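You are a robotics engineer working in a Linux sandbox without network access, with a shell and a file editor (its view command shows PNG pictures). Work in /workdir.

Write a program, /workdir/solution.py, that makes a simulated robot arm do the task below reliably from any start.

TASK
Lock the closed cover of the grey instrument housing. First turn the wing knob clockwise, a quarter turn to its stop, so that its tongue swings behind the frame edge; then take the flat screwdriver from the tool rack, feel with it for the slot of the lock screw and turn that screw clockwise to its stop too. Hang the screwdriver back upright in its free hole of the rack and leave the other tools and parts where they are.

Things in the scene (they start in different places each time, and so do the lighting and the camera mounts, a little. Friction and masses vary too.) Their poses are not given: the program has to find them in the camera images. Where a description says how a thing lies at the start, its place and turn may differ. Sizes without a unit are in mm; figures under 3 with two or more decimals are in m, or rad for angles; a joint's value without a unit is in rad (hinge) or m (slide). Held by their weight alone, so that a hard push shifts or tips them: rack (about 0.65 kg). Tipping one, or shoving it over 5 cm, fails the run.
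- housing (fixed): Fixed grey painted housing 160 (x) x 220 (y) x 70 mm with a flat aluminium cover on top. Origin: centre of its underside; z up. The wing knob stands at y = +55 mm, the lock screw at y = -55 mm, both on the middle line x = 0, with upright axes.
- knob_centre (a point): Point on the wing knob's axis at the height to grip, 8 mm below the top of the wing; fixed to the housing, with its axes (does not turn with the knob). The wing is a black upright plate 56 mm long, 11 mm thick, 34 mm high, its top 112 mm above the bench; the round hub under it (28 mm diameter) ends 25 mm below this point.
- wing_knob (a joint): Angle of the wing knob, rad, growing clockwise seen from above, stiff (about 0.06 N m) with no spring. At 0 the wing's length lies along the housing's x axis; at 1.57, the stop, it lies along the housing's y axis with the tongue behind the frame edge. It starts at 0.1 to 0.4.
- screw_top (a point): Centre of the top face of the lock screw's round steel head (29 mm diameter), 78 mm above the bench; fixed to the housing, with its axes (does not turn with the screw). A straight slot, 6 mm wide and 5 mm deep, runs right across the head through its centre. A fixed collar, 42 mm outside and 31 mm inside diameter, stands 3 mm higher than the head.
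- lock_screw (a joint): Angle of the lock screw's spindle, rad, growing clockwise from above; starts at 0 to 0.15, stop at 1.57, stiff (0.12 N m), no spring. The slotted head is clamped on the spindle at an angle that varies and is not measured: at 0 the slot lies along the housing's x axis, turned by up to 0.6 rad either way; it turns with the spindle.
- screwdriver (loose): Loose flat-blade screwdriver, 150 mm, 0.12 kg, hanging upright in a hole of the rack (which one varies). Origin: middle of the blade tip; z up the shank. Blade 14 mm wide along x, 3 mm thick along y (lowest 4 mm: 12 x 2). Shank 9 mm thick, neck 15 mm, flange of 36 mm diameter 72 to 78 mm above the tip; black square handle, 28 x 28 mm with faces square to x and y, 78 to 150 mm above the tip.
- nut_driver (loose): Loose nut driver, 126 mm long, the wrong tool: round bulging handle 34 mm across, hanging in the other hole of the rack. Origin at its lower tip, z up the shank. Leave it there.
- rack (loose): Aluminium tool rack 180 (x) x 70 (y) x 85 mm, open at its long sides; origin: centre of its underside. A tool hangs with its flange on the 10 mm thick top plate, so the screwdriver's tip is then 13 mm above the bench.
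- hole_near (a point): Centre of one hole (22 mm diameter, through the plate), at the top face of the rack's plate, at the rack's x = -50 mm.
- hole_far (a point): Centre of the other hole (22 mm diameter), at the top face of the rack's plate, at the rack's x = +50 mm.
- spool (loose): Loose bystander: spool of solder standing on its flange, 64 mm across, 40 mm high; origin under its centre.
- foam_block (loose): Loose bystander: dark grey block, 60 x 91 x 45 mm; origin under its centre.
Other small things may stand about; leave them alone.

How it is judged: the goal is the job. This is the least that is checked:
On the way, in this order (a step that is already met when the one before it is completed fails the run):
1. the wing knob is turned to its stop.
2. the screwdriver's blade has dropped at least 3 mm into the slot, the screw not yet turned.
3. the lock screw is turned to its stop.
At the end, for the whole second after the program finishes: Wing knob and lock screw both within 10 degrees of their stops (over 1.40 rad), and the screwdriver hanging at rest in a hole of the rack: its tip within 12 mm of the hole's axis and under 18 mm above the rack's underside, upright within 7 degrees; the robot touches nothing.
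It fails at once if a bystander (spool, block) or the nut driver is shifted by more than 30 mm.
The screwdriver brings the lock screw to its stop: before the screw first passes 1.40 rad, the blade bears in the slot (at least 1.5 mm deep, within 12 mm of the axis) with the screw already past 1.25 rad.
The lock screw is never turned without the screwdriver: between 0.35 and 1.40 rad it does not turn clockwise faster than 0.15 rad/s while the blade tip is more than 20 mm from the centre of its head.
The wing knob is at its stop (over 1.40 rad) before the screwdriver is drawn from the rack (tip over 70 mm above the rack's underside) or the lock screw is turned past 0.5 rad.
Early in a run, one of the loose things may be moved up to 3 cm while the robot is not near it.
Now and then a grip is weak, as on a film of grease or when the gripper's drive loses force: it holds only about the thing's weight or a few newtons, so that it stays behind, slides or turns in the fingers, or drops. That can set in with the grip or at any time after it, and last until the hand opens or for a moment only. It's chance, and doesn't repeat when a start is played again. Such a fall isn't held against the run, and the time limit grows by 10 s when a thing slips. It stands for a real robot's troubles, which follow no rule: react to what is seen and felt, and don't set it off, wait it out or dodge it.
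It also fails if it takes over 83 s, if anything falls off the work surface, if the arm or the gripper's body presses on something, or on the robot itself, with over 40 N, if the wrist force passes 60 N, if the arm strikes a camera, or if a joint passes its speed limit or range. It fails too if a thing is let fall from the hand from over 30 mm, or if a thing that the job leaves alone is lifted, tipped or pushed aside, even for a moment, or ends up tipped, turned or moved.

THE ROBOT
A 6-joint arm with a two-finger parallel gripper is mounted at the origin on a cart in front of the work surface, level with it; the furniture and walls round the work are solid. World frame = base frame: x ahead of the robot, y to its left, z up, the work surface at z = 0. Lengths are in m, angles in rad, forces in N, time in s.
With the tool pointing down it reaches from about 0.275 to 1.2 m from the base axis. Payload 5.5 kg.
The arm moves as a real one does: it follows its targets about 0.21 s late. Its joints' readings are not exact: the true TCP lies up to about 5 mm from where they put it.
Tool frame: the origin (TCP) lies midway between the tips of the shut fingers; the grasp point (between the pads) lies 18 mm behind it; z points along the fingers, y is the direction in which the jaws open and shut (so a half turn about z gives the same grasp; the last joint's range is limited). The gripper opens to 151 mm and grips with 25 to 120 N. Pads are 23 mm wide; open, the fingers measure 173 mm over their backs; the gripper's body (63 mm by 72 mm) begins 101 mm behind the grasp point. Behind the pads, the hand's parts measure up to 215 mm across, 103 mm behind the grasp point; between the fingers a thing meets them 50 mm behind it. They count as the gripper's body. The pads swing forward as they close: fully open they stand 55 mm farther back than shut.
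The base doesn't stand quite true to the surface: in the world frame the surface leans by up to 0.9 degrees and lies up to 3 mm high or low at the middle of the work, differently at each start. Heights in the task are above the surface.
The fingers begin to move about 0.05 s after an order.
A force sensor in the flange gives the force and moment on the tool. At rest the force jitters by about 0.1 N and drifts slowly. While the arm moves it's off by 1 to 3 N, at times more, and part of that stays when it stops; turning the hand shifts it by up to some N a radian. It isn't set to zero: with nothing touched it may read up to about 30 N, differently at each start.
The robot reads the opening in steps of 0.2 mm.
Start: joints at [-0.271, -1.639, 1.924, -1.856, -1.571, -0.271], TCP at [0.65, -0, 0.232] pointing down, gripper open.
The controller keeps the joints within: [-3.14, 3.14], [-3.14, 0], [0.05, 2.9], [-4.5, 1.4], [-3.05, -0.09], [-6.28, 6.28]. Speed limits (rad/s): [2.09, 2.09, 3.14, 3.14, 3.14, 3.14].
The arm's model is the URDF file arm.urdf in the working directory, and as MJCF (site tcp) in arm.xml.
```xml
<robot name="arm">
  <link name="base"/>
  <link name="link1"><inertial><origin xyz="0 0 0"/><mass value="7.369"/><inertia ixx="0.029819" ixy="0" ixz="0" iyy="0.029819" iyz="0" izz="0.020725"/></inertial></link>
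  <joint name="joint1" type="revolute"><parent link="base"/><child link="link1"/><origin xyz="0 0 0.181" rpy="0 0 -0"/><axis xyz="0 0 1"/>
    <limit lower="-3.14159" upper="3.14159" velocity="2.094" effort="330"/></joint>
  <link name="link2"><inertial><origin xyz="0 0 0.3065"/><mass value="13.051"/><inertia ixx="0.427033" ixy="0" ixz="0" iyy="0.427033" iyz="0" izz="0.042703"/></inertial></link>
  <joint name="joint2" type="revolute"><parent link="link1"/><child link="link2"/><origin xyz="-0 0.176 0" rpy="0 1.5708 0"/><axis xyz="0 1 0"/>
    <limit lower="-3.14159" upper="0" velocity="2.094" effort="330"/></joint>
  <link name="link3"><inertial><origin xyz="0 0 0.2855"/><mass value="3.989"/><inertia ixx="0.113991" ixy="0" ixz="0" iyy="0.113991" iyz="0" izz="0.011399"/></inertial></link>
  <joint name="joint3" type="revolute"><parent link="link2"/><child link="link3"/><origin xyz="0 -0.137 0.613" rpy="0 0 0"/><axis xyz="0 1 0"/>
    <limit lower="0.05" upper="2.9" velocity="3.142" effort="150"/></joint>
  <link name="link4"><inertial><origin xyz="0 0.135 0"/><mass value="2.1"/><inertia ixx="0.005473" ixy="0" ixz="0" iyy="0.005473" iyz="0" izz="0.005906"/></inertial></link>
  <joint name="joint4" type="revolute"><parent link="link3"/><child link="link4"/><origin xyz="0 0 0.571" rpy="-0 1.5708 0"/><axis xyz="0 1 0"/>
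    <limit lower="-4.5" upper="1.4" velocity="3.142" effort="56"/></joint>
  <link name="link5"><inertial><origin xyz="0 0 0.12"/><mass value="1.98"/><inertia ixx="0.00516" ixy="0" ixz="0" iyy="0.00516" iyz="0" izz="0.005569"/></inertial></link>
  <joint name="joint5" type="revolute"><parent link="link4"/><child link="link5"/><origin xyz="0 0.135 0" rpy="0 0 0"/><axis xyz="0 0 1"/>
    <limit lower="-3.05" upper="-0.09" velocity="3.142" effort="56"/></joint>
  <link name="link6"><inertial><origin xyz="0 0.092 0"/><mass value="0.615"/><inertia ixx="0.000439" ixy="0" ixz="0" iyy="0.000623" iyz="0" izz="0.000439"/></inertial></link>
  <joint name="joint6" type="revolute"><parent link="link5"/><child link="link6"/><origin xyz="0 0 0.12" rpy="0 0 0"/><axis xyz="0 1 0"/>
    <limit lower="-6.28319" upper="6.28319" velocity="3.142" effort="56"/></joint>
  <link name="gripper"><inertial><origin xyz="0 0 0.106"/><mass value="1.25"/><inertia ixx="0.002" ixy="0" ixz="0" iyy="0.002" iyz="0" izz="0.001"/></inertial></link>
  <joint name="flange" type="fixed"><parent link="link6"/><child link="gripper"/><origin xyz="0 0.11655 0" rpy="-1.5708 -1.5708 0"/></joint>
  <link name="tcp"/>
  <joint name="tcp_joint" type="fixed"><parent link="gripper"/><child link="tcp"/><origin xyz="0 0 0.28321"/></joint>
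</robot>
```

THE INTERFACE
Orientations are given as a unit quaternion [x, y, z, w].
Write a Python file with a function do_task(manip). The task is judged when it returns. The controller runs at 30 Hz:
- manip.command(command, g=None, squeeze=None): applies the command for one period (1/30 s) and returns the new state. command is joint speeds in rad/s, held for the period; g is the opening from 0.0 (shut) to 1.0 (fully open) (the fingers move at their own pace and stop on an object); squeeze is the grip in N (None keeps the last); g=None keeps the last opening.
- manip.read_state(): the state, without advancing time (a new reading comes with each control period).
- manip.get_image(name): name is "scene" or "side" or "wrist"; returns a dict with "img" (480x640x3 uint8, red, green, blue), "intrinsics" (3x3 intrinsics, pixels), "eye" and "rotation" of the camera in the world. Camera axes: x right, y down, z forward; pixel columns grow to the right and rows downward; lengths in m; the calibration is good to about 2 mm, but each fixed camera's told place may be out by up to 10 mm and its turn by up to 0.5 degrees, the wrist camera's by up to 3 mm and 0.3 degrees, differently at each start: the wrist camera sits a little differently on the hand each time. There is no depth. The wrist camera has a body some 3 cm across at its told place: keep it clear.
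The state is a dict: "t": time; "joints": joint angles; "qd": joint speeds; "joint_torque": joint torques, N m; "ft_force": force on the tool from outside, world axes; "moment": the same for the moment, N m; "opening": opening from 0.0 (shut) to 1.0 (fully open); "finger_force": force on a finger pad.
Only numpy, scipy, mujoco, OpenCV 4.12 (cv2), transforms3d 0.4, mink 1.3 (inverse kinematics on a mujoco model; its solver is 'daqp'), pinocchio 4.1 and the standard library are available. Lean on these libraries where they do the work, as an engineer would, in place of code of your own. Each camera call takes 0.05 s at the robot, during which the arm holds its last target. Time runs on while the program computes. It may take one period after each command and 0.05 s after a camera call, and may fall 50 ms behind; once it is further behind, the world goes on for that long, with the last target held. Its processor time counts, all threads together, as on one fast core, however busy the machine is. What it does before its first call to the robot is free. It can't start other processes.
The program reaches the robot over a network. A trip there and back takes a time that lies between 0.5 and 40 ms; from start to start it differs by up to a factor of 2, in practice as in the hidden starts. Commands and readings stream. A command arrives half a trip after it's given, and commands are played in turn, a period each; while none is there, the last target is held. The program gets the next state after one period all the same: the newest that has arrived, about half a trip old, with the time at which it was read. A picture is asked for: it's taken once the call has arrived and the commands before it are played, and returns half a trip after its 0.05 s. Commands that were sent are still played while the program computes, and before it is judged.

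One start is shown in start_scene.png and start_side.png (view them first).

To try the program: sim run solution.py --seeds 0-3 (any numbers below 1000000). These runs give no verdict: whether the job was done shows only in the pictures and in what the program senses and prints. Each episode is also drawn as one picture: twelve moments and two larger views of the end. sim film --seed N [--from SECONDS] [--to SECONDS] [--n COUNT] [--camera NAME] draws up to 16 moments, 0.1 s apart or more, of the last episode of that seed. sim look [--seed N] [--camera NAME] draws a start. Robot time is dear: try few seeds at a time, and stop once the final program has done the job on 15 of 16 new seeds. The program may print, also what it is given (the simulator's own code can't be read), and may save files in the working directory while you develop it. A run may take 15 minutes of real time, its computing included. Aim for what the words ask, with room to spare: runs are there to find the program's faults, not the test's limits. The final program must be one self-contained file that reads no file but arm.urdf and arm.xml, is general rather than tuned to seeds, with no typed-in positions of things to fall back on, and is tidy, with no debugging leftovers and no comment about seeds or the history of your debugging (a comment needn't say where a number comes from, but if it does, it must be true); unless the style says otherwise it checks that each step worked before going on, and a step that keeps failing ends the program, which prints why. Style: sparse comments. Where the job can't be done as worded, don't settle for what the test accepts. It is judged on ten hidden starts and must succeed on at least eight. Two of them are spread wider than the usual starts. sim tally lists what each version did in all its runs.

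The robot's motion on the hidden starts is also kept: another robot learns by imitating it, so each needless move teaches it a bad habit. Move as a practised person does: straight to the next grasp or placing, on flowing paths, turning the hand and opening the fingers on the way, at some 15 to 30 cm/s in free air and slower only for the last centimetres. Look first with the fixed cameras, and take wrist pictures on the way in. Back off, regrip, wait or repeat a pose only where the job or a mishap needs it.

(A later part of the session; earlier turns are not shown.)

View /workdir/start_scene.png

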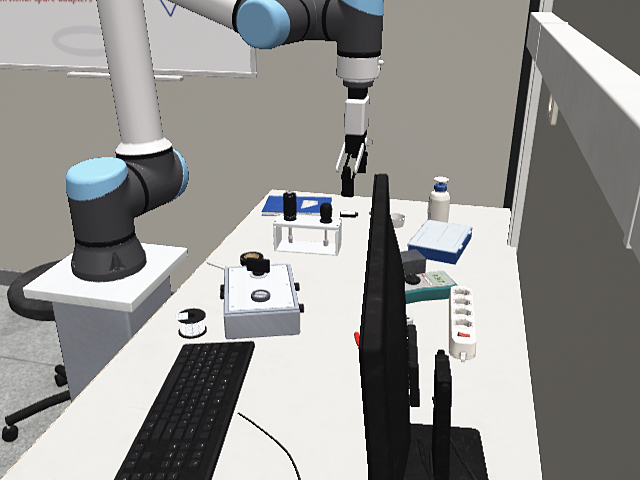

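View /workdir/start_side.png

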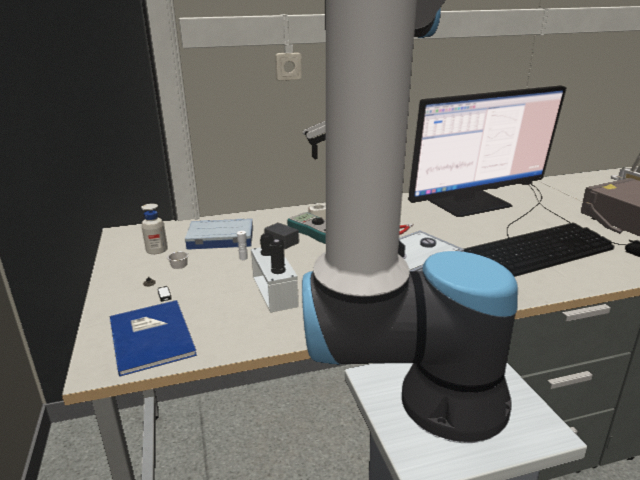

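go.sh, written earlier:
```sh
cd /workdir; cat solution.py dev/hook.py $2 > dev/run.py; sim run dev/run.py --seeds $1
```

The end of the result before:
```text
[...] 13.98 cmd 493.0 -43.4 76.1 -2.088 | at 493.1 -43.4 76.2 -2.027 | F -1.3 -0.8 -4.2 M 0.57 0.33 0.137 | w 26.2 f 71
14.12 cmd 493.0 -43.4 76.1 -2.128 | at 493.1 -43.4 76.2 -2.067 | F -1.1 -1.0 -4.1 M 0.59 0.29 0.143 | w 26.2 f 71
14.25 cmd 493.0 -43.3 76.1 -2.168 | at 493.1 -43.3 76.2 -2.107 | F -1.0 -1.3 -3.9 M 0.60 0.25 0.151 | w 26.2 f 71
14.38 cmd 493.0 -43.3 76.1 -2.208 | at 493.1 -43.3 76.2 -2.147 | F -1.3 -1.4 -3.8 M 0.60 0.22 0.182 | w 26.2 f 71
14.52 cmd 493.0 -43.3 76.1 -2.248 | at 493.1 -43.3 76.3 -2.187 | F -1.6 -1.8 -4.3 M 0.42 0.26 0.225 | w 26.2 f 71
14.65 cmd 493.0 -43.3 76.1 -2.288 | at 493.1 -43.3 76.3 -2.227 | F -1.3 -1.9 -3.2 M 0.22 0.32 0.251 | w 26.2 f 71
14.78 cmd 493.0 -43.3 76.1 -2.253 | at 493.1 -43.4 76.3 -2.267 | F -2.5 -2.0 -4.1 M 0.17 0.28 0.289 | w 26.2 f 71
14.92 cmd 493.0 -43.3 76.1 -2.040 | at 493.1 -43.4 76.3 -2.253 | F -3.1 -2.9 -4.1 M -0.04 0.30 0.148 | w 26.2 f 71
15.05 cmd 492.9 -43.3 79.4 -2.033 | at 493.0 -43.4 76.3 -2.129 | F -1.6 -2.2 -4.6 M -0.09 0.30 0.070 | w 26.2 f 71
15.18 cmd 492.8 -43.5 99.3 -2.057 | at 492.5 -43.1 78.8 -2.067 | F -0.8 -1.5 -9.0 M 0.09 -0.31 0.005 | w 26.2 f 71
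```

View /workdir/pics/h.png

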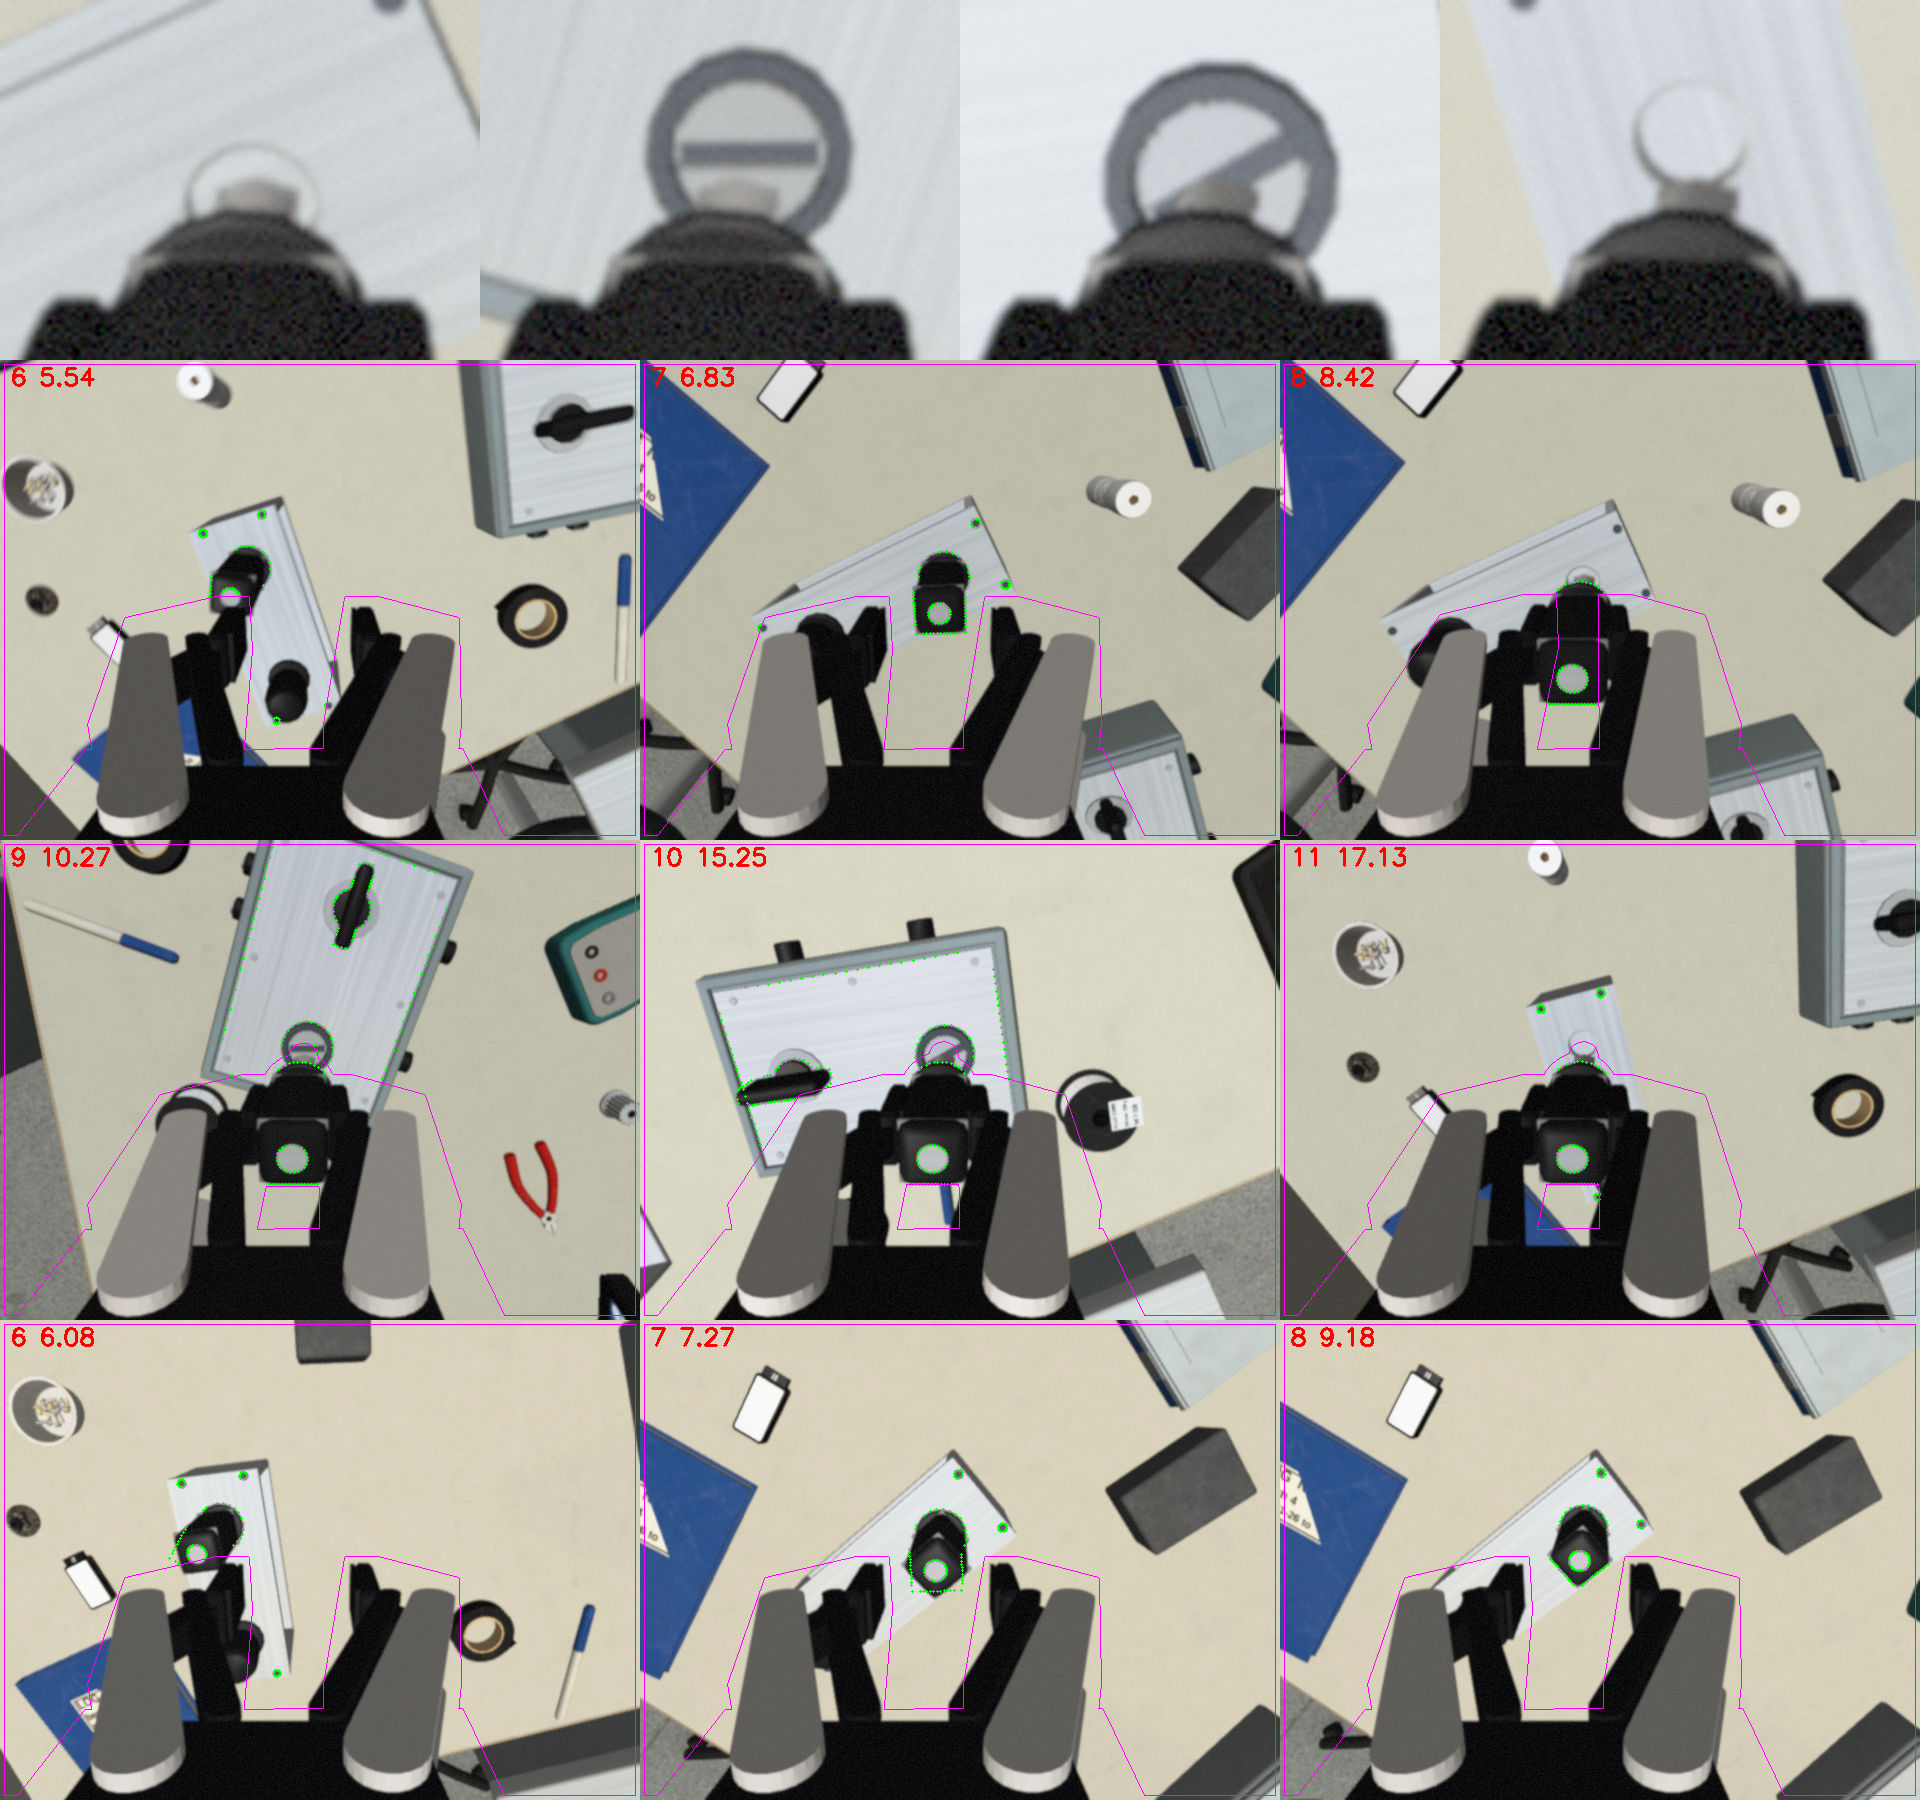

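```bash
cd /workdir; python - <<'E'
import pickle,numpy as np
np.set_printoptions(precision=1,suppress=True,linewidth=220)
for t,a in (('87303',11.65),('88104',12.93),('90760',11.375),('87502',16.025)):
    L=np.array(pickle.load(open(f'data/r_{t}.pkl','rb'))['log']);m=(L[:,0]>a-1.2)&(L[:,0]<a+.4)
    print(L[m,13]);print(L[m,9]*1e3)
E
mkdir -p data/k1; cp data/r_*.pkl data/k1
```

```text
[-8.4 -7.6 -7.8 -7.9 -8.1 -8.1 -8.2 -7.8 -8.3 -8.  -8.  -8.1 -8.4 -7.8 -8.  -7.9 -7.6 -7.6 -7.4 -7.3 -8.  -7.4 -7.1 -7.5 -6.6 -6.7 -7.1 -7.3 -6.9 -7.2 -7.2 -7.6 -7.1 -8.3 -4.6 -1.8 -6.3 -7.6 -7.5 -7.2 -6.9 -7.1 -7.5
 -6.9 -6.1 -6.7 -8. ]
[107.4 104.7 102.1  99.6  97.1  94.8  92.5  90.3  88.3  86.6  85.   83.8  82.8  82.2  81.8  81.5  81.3  81.   80.8  80.5  80.3  80.   79.7  79.5  79.2  78.9  78.6  78.3  78.   77.7  77.4  77.1  76.8  76.5  76.2  76.1
  75.9  75.6  75.4  75.4  75.5  75.5  75.6  75.7  75.8  75.8  75.8]
[-7.9 -8.1 -8.1 -8.9 -9.1 -8.9 -8.6 -9.1 -8.9 -9.  -8.7 -8.6 -8.6 -8.6 -8.2 -8.2 -8.5 -8.5 -7.7 -7.9 -8.  -8.1 -8.  -7.9 -7.9 -8.2 -7.8 -7.6 -8.3 -8.2 -8.1 -7.9 -8.  -7.7 -7.9 -7.9 -2.5  0.4  1.4  0.7 -0.6 -2.6 -2.9
 -3.9 -4.4 -5.9 -6.5 -6.9]
[97.3 95.3 93.4 91.4 89.6 88.1 86.9 86.  85.4 85.  84.7 84.4 84.2 84.  83.7 83.4 83.2 82.9 82.6 82.3 82.  81.7 81.5 81.2 80.9 80.6 80.3 80.  79.7 79.4 79.1 78.8 78.5 78.2 77.9 77.6 77.3 77.3 77.2 77.2 77.3 77.3 77.4
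 77.4 77.4 77.4 77.5 77.5]
[-3.  -3.1 -3.6 -3.7 -3.4 -3.2 -2.9 -2.2 -2.8 -2.5 -2.9 -2.9 -3.2 -3.1 -3.  -2.9 -2.9 -3.  -3.  -2.8 -2.9 -2.9 -2.8 -2.5 -3.2 -3.2 -2.9 -3.2 -3.7 -3.  -2.8 -3.5 -3.4 -3.3 -1.7  3.5  5.5  7.3  6.   4.2  3.2  1.5  0.5
  0.3 -0.9 -1.  -0.5]
[89.8 88.  86.5 85.3 84.4 83.7 83.3 83.  82.8 82.6 82.3 82.1 81.8 81.5 81.3 81.  80.7 80.4 80.1 79.8 79.5 79.2 78.9 78.6 78.3 78.  77.7 77.4 77.1 76.8 76.5 76.2 75.9 75.6 75.3 75.2 75.1 75.  75.1 75.1 75.2 75.2 75.2
 75.3 75.3 75.3 75.3]
[-1.2 -1.4 -1.8 -2.  -1.8 -1.9 -1.2 -1.6 -1.3 -0.8 -1.  -0.7 -0.9 -0.5 -0.7 -0.7 -0.8 -1.  -1.4 -1.6 -1.4 -1.3 -1.4 -0.7 -0.5 -0.9 -1.1 -1.1 -0.8 -0.6 -1.2 -0.8 -0.6 -0.5 -0.8  4.4  7.1  8.5  7.5  6.   5.1  4.4  4.1
  3.   1.4  1.5  1.9]
[86.8 85.2 84.  83.1 82.5 82.1 81.8 81.6 81.3 81.1 80.8 80.6 80.3 80.  79.8 79.5 79.2 78.9 78.6 78.3 78.  77.7 77.4 77.1 76.8 76.5 76.2 75.9 75.6 75.3 75.  74.7 74.4 74.1 73.8 73.6 73.5 73.4 73.4 73.5 73.5 73.6 73.6
 73.6 73.7 73.7 73.7]
```

```bash
cd /workdir; PYTHONPATH=dev python - <<'E'
from ed import Ed
e=Ed()
e.between("HANDLE_TURN =","\n\nclass View","")
e.rep("mount=[0.002] * 3 + [0.003] * 3,","mount=[0.002, 0.002, 0.0001] + [0.003] * 3,")
e.rep("held=[0.0004, 0.0004,","held=[0.0004, 0.0002,")
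e.between("    def fit(self, view, model, pause","        for reach in",'''    def fit(self, view, model, pause):
        """Take in a picture, provided that most of the model's outline is found in it."""
        self.reset("shake", 0, 0.5 if model is held_parts else 1 + view.speed / 0.04)
        x, prior = self.x.copy(), np.linalg.inv(self.cov)
        parts, uv = self.pixels(view, model, x)
        slope = np.stack([self.pixels(view, model, x + d)[1] - uv for d in np.eye(len(x)) * 1e-6], -1) / 1e-6
''')
e.rep('''model, only=None):
        return self.est.fit(view, model, self.arm.keep_going, only)''','''model):
        return self.est.fit(view, model, self.arm.keep_going)''')
e.rep('held_parts, "held")','held_parts)')
e.rep("moved < 1.5","moved < 2.5")
e.rep('''        est.reset("hanging", [0, 0, wrap(view.best_turn([x, y, 0], *HANDLE_TURN) - yaw, np.pi / 2)])
        return self.fit(view, hanging_parts)
''','''        est.reset("hanging", 0)
        return self.measure_handle(view)

    def measure_handle(self, view):
        """Fit the round parts first, then take the turn of the square handle whose silhouette matches best."""
        est = self.est
        trial = Estimate()
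        trial.x, trial.cov = est.x.copy(), est.cov.copy()
        if not trial.fit(view, lambda s: hanging_parts(s, ROUND_PARTS), self.arm.keep_going):
            return False
        darkness = (0.5 - view.tone).clip(-0.15, 0.15) * view.clear

        def match(angle):
            trial.x[trial.index["hanging"]][2] = angle
            _, uv = trial.pixels(view, lambda s: hanging_parts(s, SILHOUETTE), trial.x)
            mask = np.zeros_like(view.clear)
            for corners in np.split(uv, [len(FLANGE)]):
                cv2.fillConvexPoly(mask, cv2.convexHull(np.int32(corners * 16)), 1, shift=4)
            return cv2.mean(darkness, mask)[0] * cv2.countNonZero(mask)

        angle = max(est.hanging[2] + np.arange(-np.pi / 4, np.pi / 4, 0.06), key=match)
        note('handle', angle, est.hanging[2])
        est.reset("hanging", [*est.hanging[:2], angle])
        return self.fit(view, hanging_parts)
''')
e.between("DRIVER_POINTS =","def in_hand",'''ROUND_PARTS = [(DARK, 0, FLANGE), (UNSEEN, 0, np.r_[drum(0.014, 0.078), drum(0.02, 0.147)]), (LIGHT, 1, CAP)]
SILHOUETTE = [(DARK, 0, FLANGE), (DARK, 0, np.r_[HANDLE, CROWN * [0.97, 0.97, 1]])]


def hanging_parts(s, driver=DRIVER_PARTS):
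    parts, points = rack_parts(s)
    in_rack = points_of(driver) @ rot_z(s.hanging[2]).T + [*s.hanging[:2], HANGING_TIP]
    return parts + driver, np.r_[points, standing(s.rack, s.lean, in_rack)]


''')
e.rep("DRIVER_POINTS","points_of(DRIVER_PARTS)")
e.rep("np.concatenate([p[2] for p in parts]))","points_of(parts))")
e.rep("def housing_parts",'''def points_of(parts):
    return np.concatenate([points for _, _, points in parts])


def housing_parts''')
e.rep('''        along = rot_z(wrap(yaw, np.pi))[:, 0]
        hover = np.r_[[x, y, 0.225] - 0.015 * along, wrap(yaw, np.pi), self.est.lean]''','''        heading = wrap(yaw, np.pi) - 0.3
        along = rot_z(heading)[:, 0]
        hover = np.r_[[x, y, 0.225] - 0.03 * along, heading, self.est.lean]''')
e.rep('''        arm.finish(0.35)
        if self.measure_hanging(self.look(), 0.15)''','''        arm.finish(0.3)
        if self.measure_hanging(self.look(), 0.15)''')
e.between("            arm.aim(self.over_handle(0.185))","            arm.open(0.044)",'''            above = self.over_handle(0.19)
            seconds = arm.aim(np.r_[above[:3], arm.goal()[3:]])
            arm.aim(above)
            arm.run(seconds - 0.35)
            arm.aim(self.over_handle(grip), 1.0)
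            arm.run(0.35)
            self.measure_handle(self.look())
            arm.aim(self.over_handle(grip))
''')
e.rep('''        self.plan[:n + 1] += pace[:, None] * change
''','''        self.plan[:n + 1] += pace[:, None] * change
        return seconds
''')
e.rep('''                self.pose[2] = self.actual()[2]
                return True, free
''','''                self.pose[2] = self.actual()[2]
                self.run(3 * DT)
                if self.load(1)[2] - free[2] > 2.5:
                    return True, free
''')
e.rep("self.lift(0.3)","self.lift(0.45)")
e.rep("drum(0.0095, 0, 0.072)","drum(0.0085, 0, 0.072)")
e.save()
E
sh dev/go.sh 2-9 | grep -v -e drawn -e "    held"
```

```text
seed 2: ran (20.55 s, 0.05 s of it while the program computed)
  peaks (forces smoothed over 0.04 s; joint_speed as a share of its limit): {'wrist_N': 11.18, 'joint_speed': 0.44}
  printed:
    coarse [ 0.5231  0.0706 -0.354 ] 0.9583 [ 0.5315  0.0593 -0.3194] 0.8214 [0.5418 0.3431 2.8468] 0.934
    knob True -1.5845 3.775
    rack [0.5563 0.3237 2.922 ] 0.9663
    handle -0.4854 0.0
    handle -0.3651 -0.4197
    blade [0.5053 0.9628] 1.0372
    depth True 0.0048 11.5
    screw True -0.09 13.7667
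    turned 1.5079
    seat True 0.0002 18.1667
    rack [0.5568 0.3252 2.9112] 0.9388
    handle -0.0654 0.0
    done: knob and screw are at their stops and the screwdriver hangs in the rack
    tag 87303
seed 3: ran (22.41 s)
  peaks (forces smoothed over 0.04 s; joint_speed as a share of its limit): {'wrist_N': 12.72, 'joint_speed': 0.44}
  printed:
    coarse [ 0.5559 -0.1056  0.056 ] 0.9583 [ 0.554  -0.0845  0.0934] 0.7792 [0.5724 0.2991 2.8466] 0.9224
    knob True -1.58 3.7583
    rack [0.5767 0.3372 2.9757] 0.9375
    handle -0.0054 0.0
    handle -0.2794 0.026
    blade [0.4545 0.6651] 1.0239
    depth True 0.0059 12.725
    screw True -0.0493 14.8583
    turned 1.458
    seat True -0.0006 19.9917
    rack [0.5761 0.336  2.974 ] 0.9629
    handle 0.2346 0.0
    done: knob and screw are at their stops and the screwdriver hangs in the rack
    tag 87502
seed 4: ran (20.7 s)
  peaks (forces smoothed over 0.04 s; joint_speed as a share of its limit): {'wrist_N': 14.61, 'joint_speed': 0.44}
  printed:
    coarse [ 0.5583  0.1122 -0.3416] 0.9722 [ 0.5733  0.1067 -0.3379] 0.9202 [ 0.4355  0.3445 -0.097 ] 0.9271
    knob True -1.5904 3.7583
    rack [ 0.4561  0.3392 -0.1696] 0.967
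    handle -0.1854 0.0
    handle -0.0441 -0.0387
    blade [0.5333 0.7857] 0.9857
    depth True 0.0056 11.55
    screw True -0.1199 13.9167
    turned 1.5353
    seat True -0.0 18.3167
    rack [ 0.4544  0.339  -0.1388] 0.875
    handle -0.6654 0.0
    done: knob and screw are at their stops and the screwdriver hangs in the rack
    tag 89784
seed 5: ran (26.47 s, 0.06 s of it while the program computed)
  peaks (forces smoothed over 0.04 s; joint_speed as a share of its limit): {'wrist_N': 16.77, 'joint_speed': 0.49}
  printed:
    coarse [ 0.5088  0.0734 -0.1785] 0.9555 [ 0.5201  0.0858 -0.1546] 0.8025 [0.4497 0.2591 2.891 ] 0.934
    knob True -1.5934 3.95
    rack [0.4636 0.2715 2.8965] 0.9005
    handle -0.4254 0.0
    handle -0.2738 -0.3284
    blade [0.4613 0.7463] 1.0041
    depth True 0.0067 11.45
    screw False -0.4398 14.8833
    turned 1.4647
    the screw is short of its stop: setting the blade in again
    depth True 0.007 18.65
    screw True -0.1233 19.9833
    turned 1.4497
    seat True 0.0005 24.0583
    rack [0.46   0.2709 2.9086] 0.9479
    handle 0.2346 0.0
    done: knob and screw are at their stops and the screwdriver hangs in the rack
    tag 88797
seed 6: ran (27.32 s, 0.1 s of it while the program computed)
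  peaks (forces smoothed over 0.04 s; joint_speed as a share of its limit): {'wrist_N': 12.78, 'joint_speed': 0.52}
  printed:
    coarse [ 0.5282 -0.0027 -0.0752] 0.9542 [ 0.5415 -0.0143 -0.0998] 0.7857 [ 0.5342  0.2859 -3.1114] 0.9549
    knob True -1.5852 3.9583
    rack [0.5504 0.2549 3.0752] 0.955
    handle 0.4146 0.0
    handle -0.3659 0.4195
    rack [0.5489 0.2569 3.05  ] 0.8805
    handle -0.7854 0.0
    handle -0.7689 -0.8235
    blade [0.5276 0.9749] 1.0452
    depth True 0.0058 14.725
    screw True 0.2743 16.225
    turned 1.2936
    the screw is short of its stop: setting the blade in again
    depth True 0.0059 19.4667
    screw True 0.0279 20.4333
    turned 1.4398
    seat True 0.0 24.9
    rack [0.5497 0.257  3.05  ] 0.9379
    handle -0.1854 0.0
    done: knob and screw are at their stops and the screwdriver hangs in the rack
    tag 90729
seed 7: ran (23.33 s, 0.07 s of it while the program computed)
  peaks (forces smoothed over 0.04 s; joint_speed as a share of its limit): {'wrist_N': 14.26, 'joint_speed': 0.47}
  printed:
    coarse [ 0.5905 -0.0594 -0.2092] 0.9576 [ 0.591  -0.0659 -0.2167] 0.8426 [0.3971 0.206  0.2768] 0.9549
    knob True -1.5792 3.7
    rack [0.4017 0.1945 0.164 ] 0.9375
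    handle -0.1854 0.0
    handle -0.2167 -0.2713
    blade [0.4245 0.6274] 0.9906
    depth True 0.0057 11.9917
    screw True -0.0389 14.0917
    turned 1.4677
    seat True -0.0001 18.6917
    rack [0.4039 0.1925 0.1308] 0.9164
    handle -0.1854 0.0
    DROPPED 19.8167
    rack [0.4046 0.1927 0.1668] 0.9322
    handle -0.3654 0.0
    done: knob and screw are at their stops and the screwdriver hangs in the rack
    tag 86164
seed 8: stopped at 6.48 s: the arm or the gripper's body pressed on something with over 40 N (gripper body/arm wrist3 on monitor_c0) (6.48 s, 0.05 s of it while the program computed)
  peaks (forces smoothed over 0.04 s; joint_speed as a share of its limit): {'wrist_N': 54.55, 'joint_speed': 0.44}
  printed:
    coarse [0.5295 0.0903 0.2532] 0.9444 [0.621  0.0988 0.0212] 0.7252 [ 0.8919 -0.4952  1.6   ] 0.8611
    knob True -1.5841 3.9417
    tag 87179
seed 9: ran (28.33 s, 0.06 s of it while the program computed)
  peaks (forces smoothed over 0.04 s; joint_speed as a share of its limit): {'wrist_N': 15.21, 'joint_speed': 0.59}
  printed:
    coarse [0.4739 0.048  0.2522] 0.9465 [0.4902 0.0318 0.2664] 0.8104 [ 0.4813  0.3294 -2.9961] 0.9549
    knob True -1.588 3.9833
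    rack [ 0.4991  0.3059 -2.9236] 0.9785
    handle -0.5454 0.0
    handle -0.4687 -0.5233
    blade [0.7213 0.9071] 1.0492
    depth True 0.0003 11.3083
    screw True -0.0668 21.4083
    turned 1.5129
    seat True 0.0006 25.9083
    rack [ 0.4986  0.3082 -2.9444] 0.8438
    handle -0.6054 0.0
    done: knob and screw are at their stops and the screwdriver hangs in the rack
    tag 88277
8 run
```

```bash
cd /workdir; mkdir -p data/k2; cp data/r_*.pkl data/k2; python - <<'E'
import pickle,numpy as np,cv2
np.set_printoptions(precision=2,suppress=True,linewidth=250)
ld=lambda t:pickle.load(open(f'data/r_{t}.pkl','rb'))
im=np.full((900,1920,3),255,np.uint8)
for n,(t,a,b) in enumerate((('88797',11.45,14.9),('90729',14.7,16.25),('87303',11.5,13.8),('89784',11.55,13.95),('86164',12,14.1),('87502',12.7,14.9))):
    L=np.array(ld(t)['log']);m=(L[:,0]>a)&(L[:,0]<b+.2);r=L[(L[:,0]>a-.5)&(L[:,0]<a-.25)].mean(0);X=L[m]-r
    ox,oy=n%3*640+20,n//3*450+300
    for v in (0,.1,.2,.3): cv2.line(im,(ox,int(oy-v*800)),(ox+600,int(oy-v*800)),(200,200,200))
    for c,sc,col in ((16,800,(0,0,0)),(13,8,(255,0,0)),(14,40,(0,0,255)),(15,40,(0,160,0)),(18,2,(255,0,255))):
        cv2.polylines(im,[np.int32(np.c_[ox-X[:,10]*250,oy-X[:,c]*sc])],False,col,1)
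    cv2.putText(im,t,(ox,oy+100),0,.8,(0,0,0))
d=ld('87179');A=np.hstack([s[2]['img'] for s in d['shots'][:3]])
def crop(t,k,box=(150,330,220,380)): return cv2.resize(ld(t)['shots'][k][2]['img'][box[0]:box[1],box[2]:box[3]],(480,540),interpolation=cv2.INTER_CUBIC)
B=np.hstack([crop('90729',7),crop('86164',12),crop('88277',8,(180,270,260,340)),crop('87502',7)])
cv2.imwrite('pics/h.png',np.vstack([im,A[...,::-1],B[...,::-1]]))
E
python dev/show.py 86164 fits | tail -4;python dev/show.py 88797 fits
```

View /workdir/pics/h.png

```text
12 19.66 <lambda> 1.00 held [-0.52  0.    0.37  0.  ]
12 19.66 hanging_parts 0.00 mount [ 0.69  0.61  0.01 -0.17  2.02  0.24] lean [ 6.9  -7.73] rack [403.91 192.47   4.4  130.81] hanging [   0.     0.  -185.4]
15 21.88 <lambda> 1.00 held [-0.52  0.    0.37  0.  ]
15 21.88 hanging_parts 1.00 mount [0.82 0.86 0.01 0.89 1.31 0.03] lean [ 8.03 -9.14] rack [403.42 194.44   6.19 160.02] hanging [  -0.56   -0.17 -223.42]
3 1.05 housing_parts 1.00 mount [-0.01 -0.04  0.   -0.26  0.7   0.22] lean [ 6.85 -5.63] housing [ 516.51   84.95    1.32 -177.53] wing [-249.22] slot [430.72]
4 1.47 housing_parts 1.00 mount [-0.02  0.09  0.    0.06  1.    0.21] lean [10.29 -5.  ] housing [ 516.08   85.02    1.07 -178.07] wing [-249.16] slot [426.04]
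5 4.38 housing_parts 1.00 mount [-0.74  1.62  0.   -1.7   1.21  0.37] lean [10.26 -2.71] housing [ 513.87   86.26    1.47 -178.44] wing [-1573.67] slot [424.52]
6 5.54 <lambda> 1.00 held [0. 0. 0. 0.]
6 5.54 hanging_parts 1.00 mount [-0.74  1.65  0.   -1.61  1.21  0.37] lean [10.25 -2.51] rack [ 462.2   273.19    2.56 2902.69] hanging [   0.38   -0.8  -328.43]
7 6.29 <lambda> 1.00 held [0. 0. 0. 0.]
7 6.29 hanging_parts 1.00 mount [-0.75  1.66  0.   -1.58  1.31  0.4 ] lean [10.51 -2.4 ] rack [ 461.96  273.23    2.68 2904.62] hanging [   0.48   -0.95 -319.54]
8 7.91 held_parts 1.00 held [-0.31  0.   -0.88  2.71]
9 9.53 held_parts 1.00 held [-0.28 -0.01 -1.52  5.39]
9 9.53 housing_parts 1.00 mount [-0.79  2.36  0.01 -0.43  1.71 -0.4 ] lean [ 8.41 -2.62] housing [ 513.97   86.1     1.47 -177.3 ] wing [-1574.91] slot [425.34]
10 15.55 held_parts 1.00 held [-0.34  0.02 -0.98  2.35]
10 15.55 housing_parts 1.00 mount [-0.82  2.17  0.01 -1.44  1.96 -0.45] lean [ 7.93 -1.6 ] housing [ 513.65   85.93    1.55 -177.32] wing [-1574.71] slot [-1040.18]
11 16.30 held_parts 1.00 held [-0.3   0.01 -1.13  3.51]
11 16.30 housing_parts 1.00 mount [-0.87  2.05  0.01 -2.23  2.26 -0.55] lean [ 7.19 -0.87] housing [ 513.27   85.48    1.57 -176.88] wing [-1574.76] slot [-1036.89]
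12 20.65 held_parts 1.00 held [-0.36  0.   -1.03  3.5 ]
12 20.65 housing_parts 1.00 mount [-0.86  1.99  0.01 -2.46  2.2  -0.33] lean [ 6.97 -0.64] housing [ 513.27   85.47    1.56 -177.08] wing [-1574.54] slot [-1025.15]
13 22.27 held_parts 1.00 held [-0.36  0.01 -1.17  5.82]
13 22.27 rack_parts 1.00 rack [ 460.87  273.14    2.23 2908.39]
14 25.02 <lambda> 1.00 held [-0.38  0.    0.37  0.  ]
14 25.02 hanging_parts 1.00 mount [-0.82  1.88  0.02 -2.11  2.   -0.57] lean [ 7.64 -0.52] rack [ 460.75  273.27    3.03 2908.66] hanging [  0.06   0.46 221.71]
```

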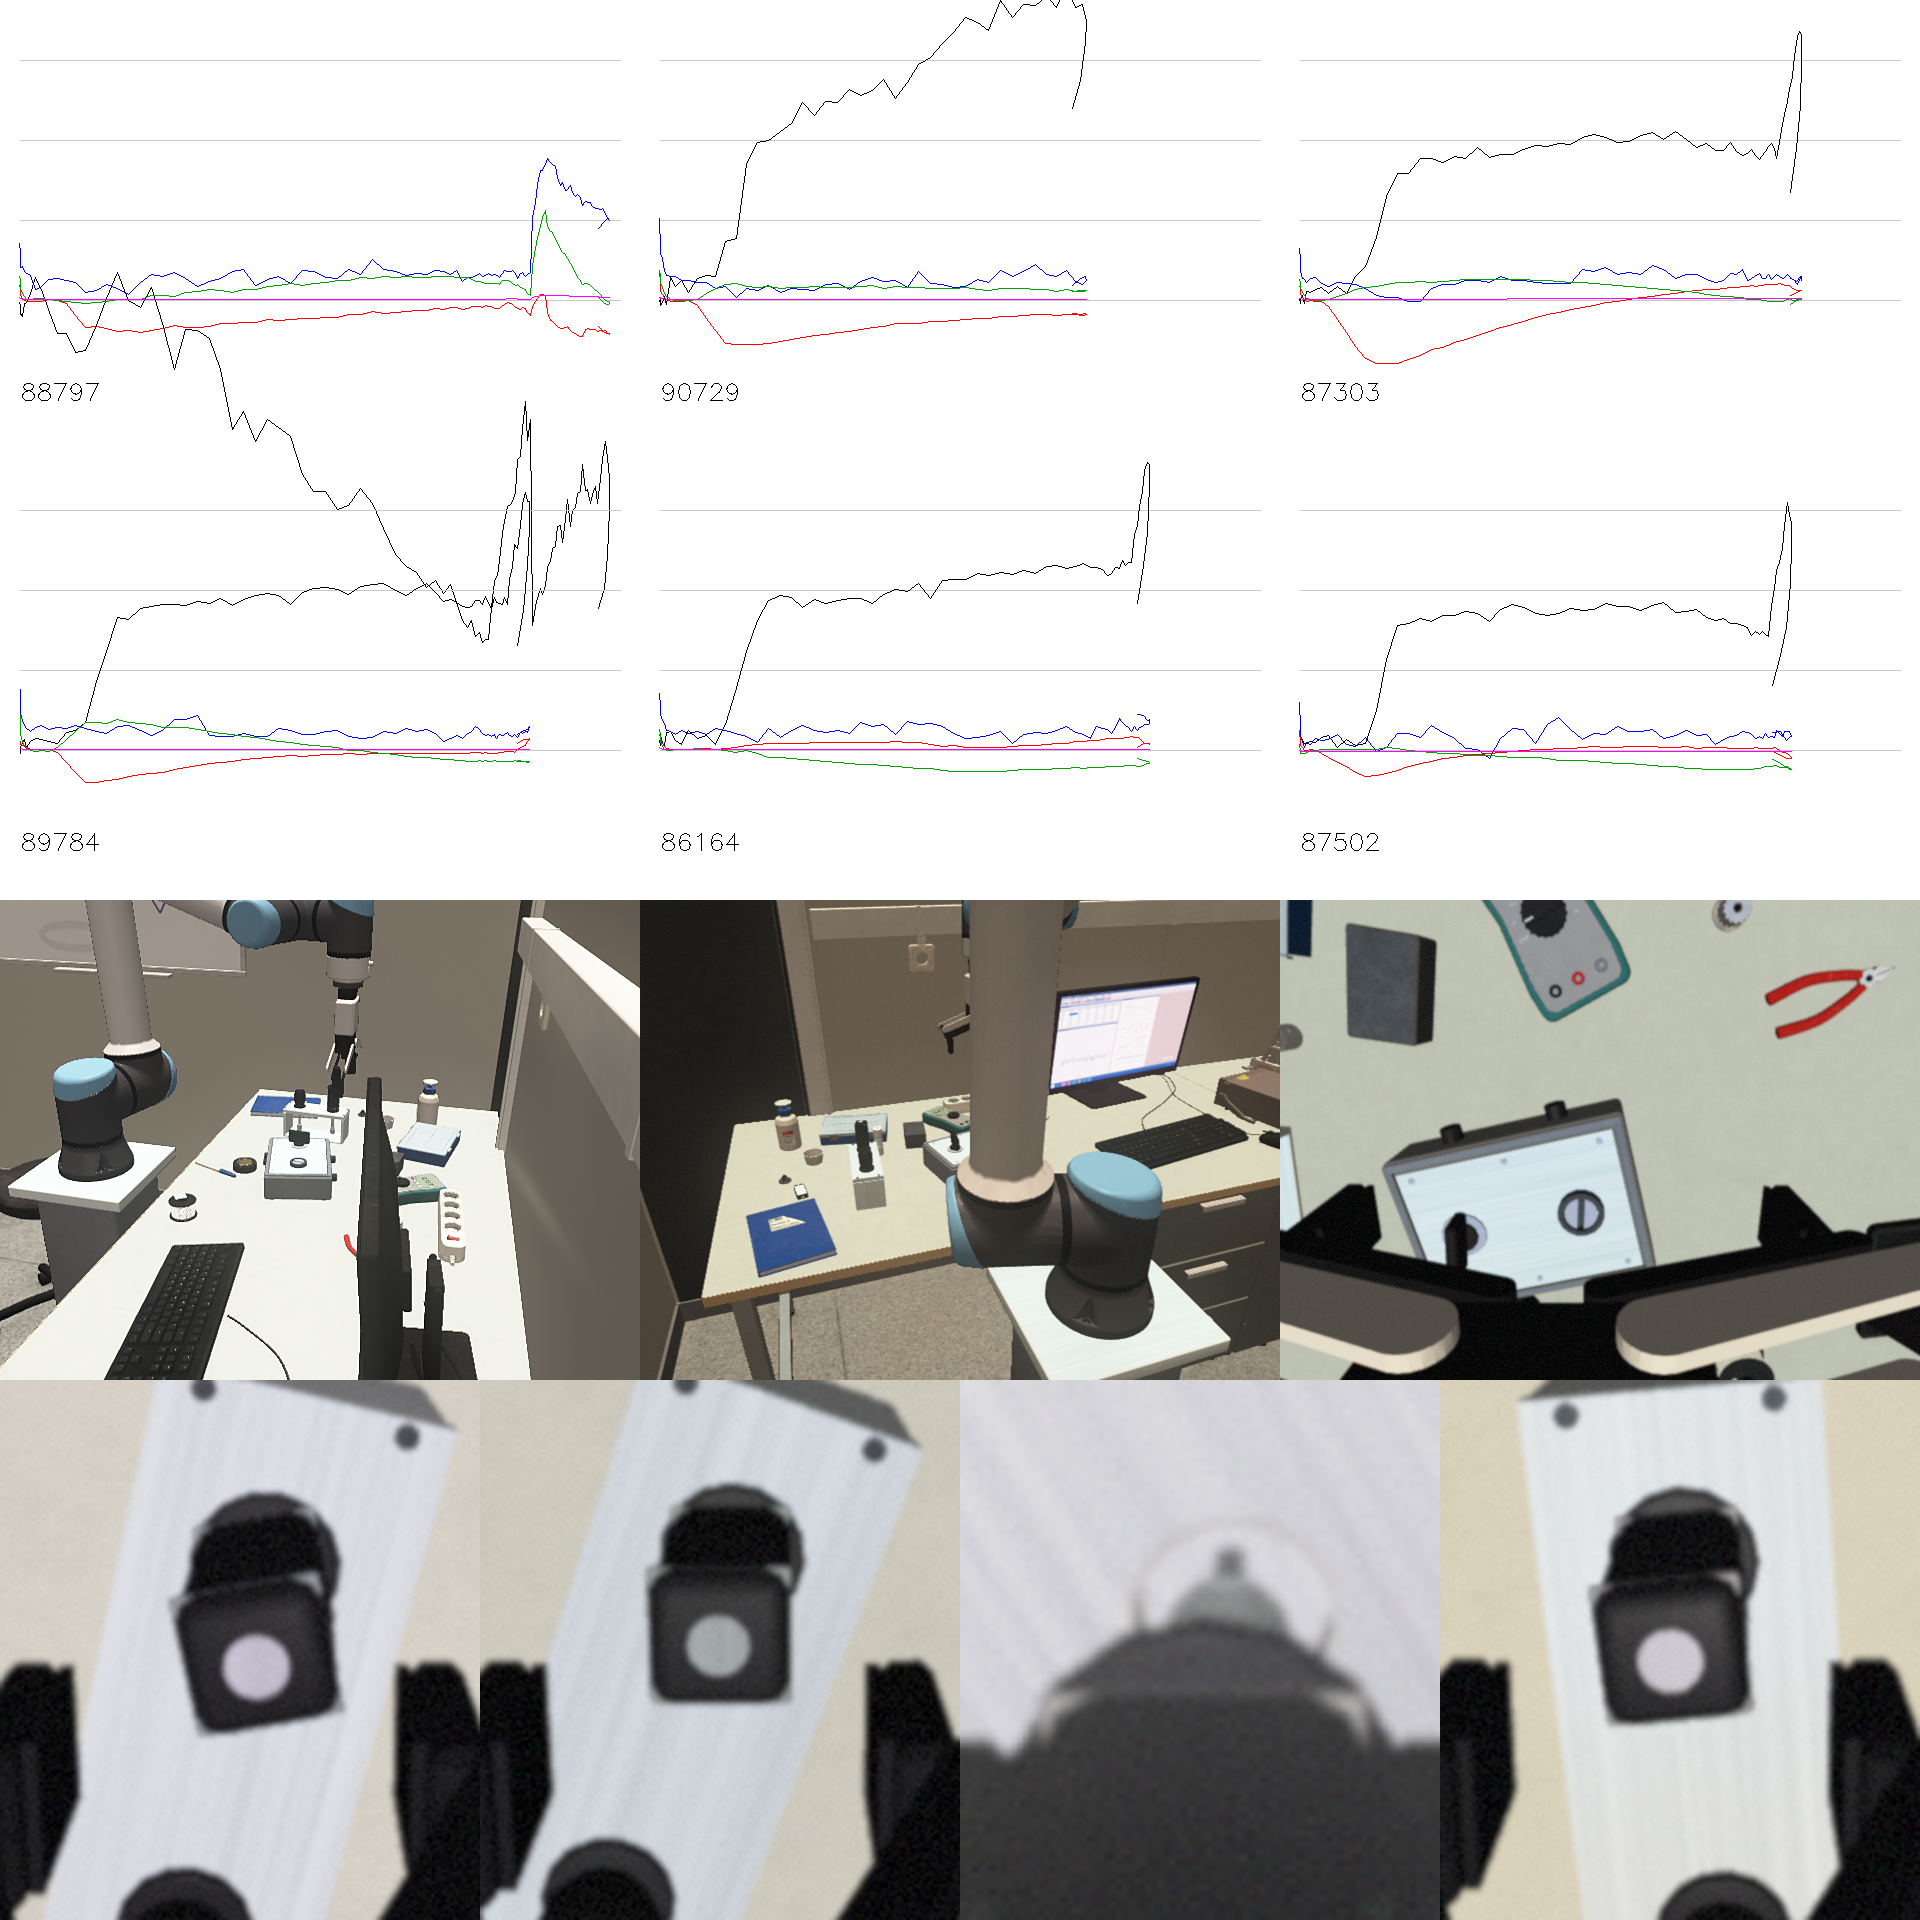

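```bash
cd /workdir; sed -i '/np.set_print/,$d' dev/grab.py; echo '    print(tag)' >> dev/grab.py; sim run dev/grab.py --seeds 8-39 | grep -E "^seed|^    0" | paste - - | awk '{print $2,$NF}' | tr -d : | while read s t; do mv data/start_$t.pkl data/s$s.pkl; done; ls data/s*.pkl | wc -l
cat > dev/replay.py <<'E'
import sys;sys.path.insert(0,'/workdir')
import pickle,solution as S
from solution import *
np.set_printoptions(precision=3,suppress=True,linewidth=220)
S.note=lambda *a:None
class M:
    def __init__(s,d): s.d=d
    def read_state(s): return s.d['s']
    def get_image(s,n): return s.d[n]
def job_of(d):
    j=Job(M(d)); j.arm.keep_going=lambda:None; return j
def from_run(path):
    r=pickle.load(open(path,'rb'));L=np.array(r['log'])
    j=job_of(dict(s=dict(joints=L[0,-6:],opening=1.,t=0),**{n:im for _,n,im in r['shots'][:3]}))
    def view(k):
        t,_,im=r['shots'][k];row=L[np.argmin(abs(L[:,0]-t))]
        j.arm.state=dict(joints=row[-6:],opening=row[17]/.151,t=t)
        v=j.with_hand(View(im));v.speed=(np.linalg.norm(row[1:4]-row[7:10])+.08*abs(row[4]-row[10]))/.21
        return v
    return j,view,r
E
cat > dev/t6.py <<'E'
from replay import *
j,view,r=from_run('data/k2/r_90729.pkl')
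j.find_things();j.measure_housing(view(3));j.fit(view(4),housing_parts);j.measure_wing(view(5));j.measure_hanging(view(6),.15)
v=view(7);e=j.est;print(e.rack,e.hanging)
print(e.fit(v,lambda s:hanging_parts(s,ROUND_PARTS),lambda:0),e.rack,e.hanging,e.shake)
L=[]
for a in (.42,-.36):
    e.x[e.index['hanging']][2]=a
    _,uv=e.pixels(v,lambda s:hanging_parts(s,SILHOUETTE),e.x);mask=np.zeros_like(v.clear)
    for c in np.split(uv,[len(FLANGE)]): cv2.fillConvexPoly(mask,cv2.convexHull(np.int32(c*16)),1,shift=4)
    im=v.rgb.copy();im[...,0]=mask*200;im[v.clear==0]//=2;L.append(cv2.resize(im[150:330,220:380],None,fx=4,fy=4,interpolation=0))
cv2.imwrite('pics/h.png',np.hstack(L)[...,::-1])
E
python dev/t6.py
```

View /workdir/pics/h.png

```text
40
[0.55  0.256 0.008 3.053] [ 0.001 -0.001  0.42 ]
True [0.55  0.256 0.008 3.054] [ 0.001 -0.001  0.419] [ 0.    -0.     0.     0.001  0.     0.   ]
```

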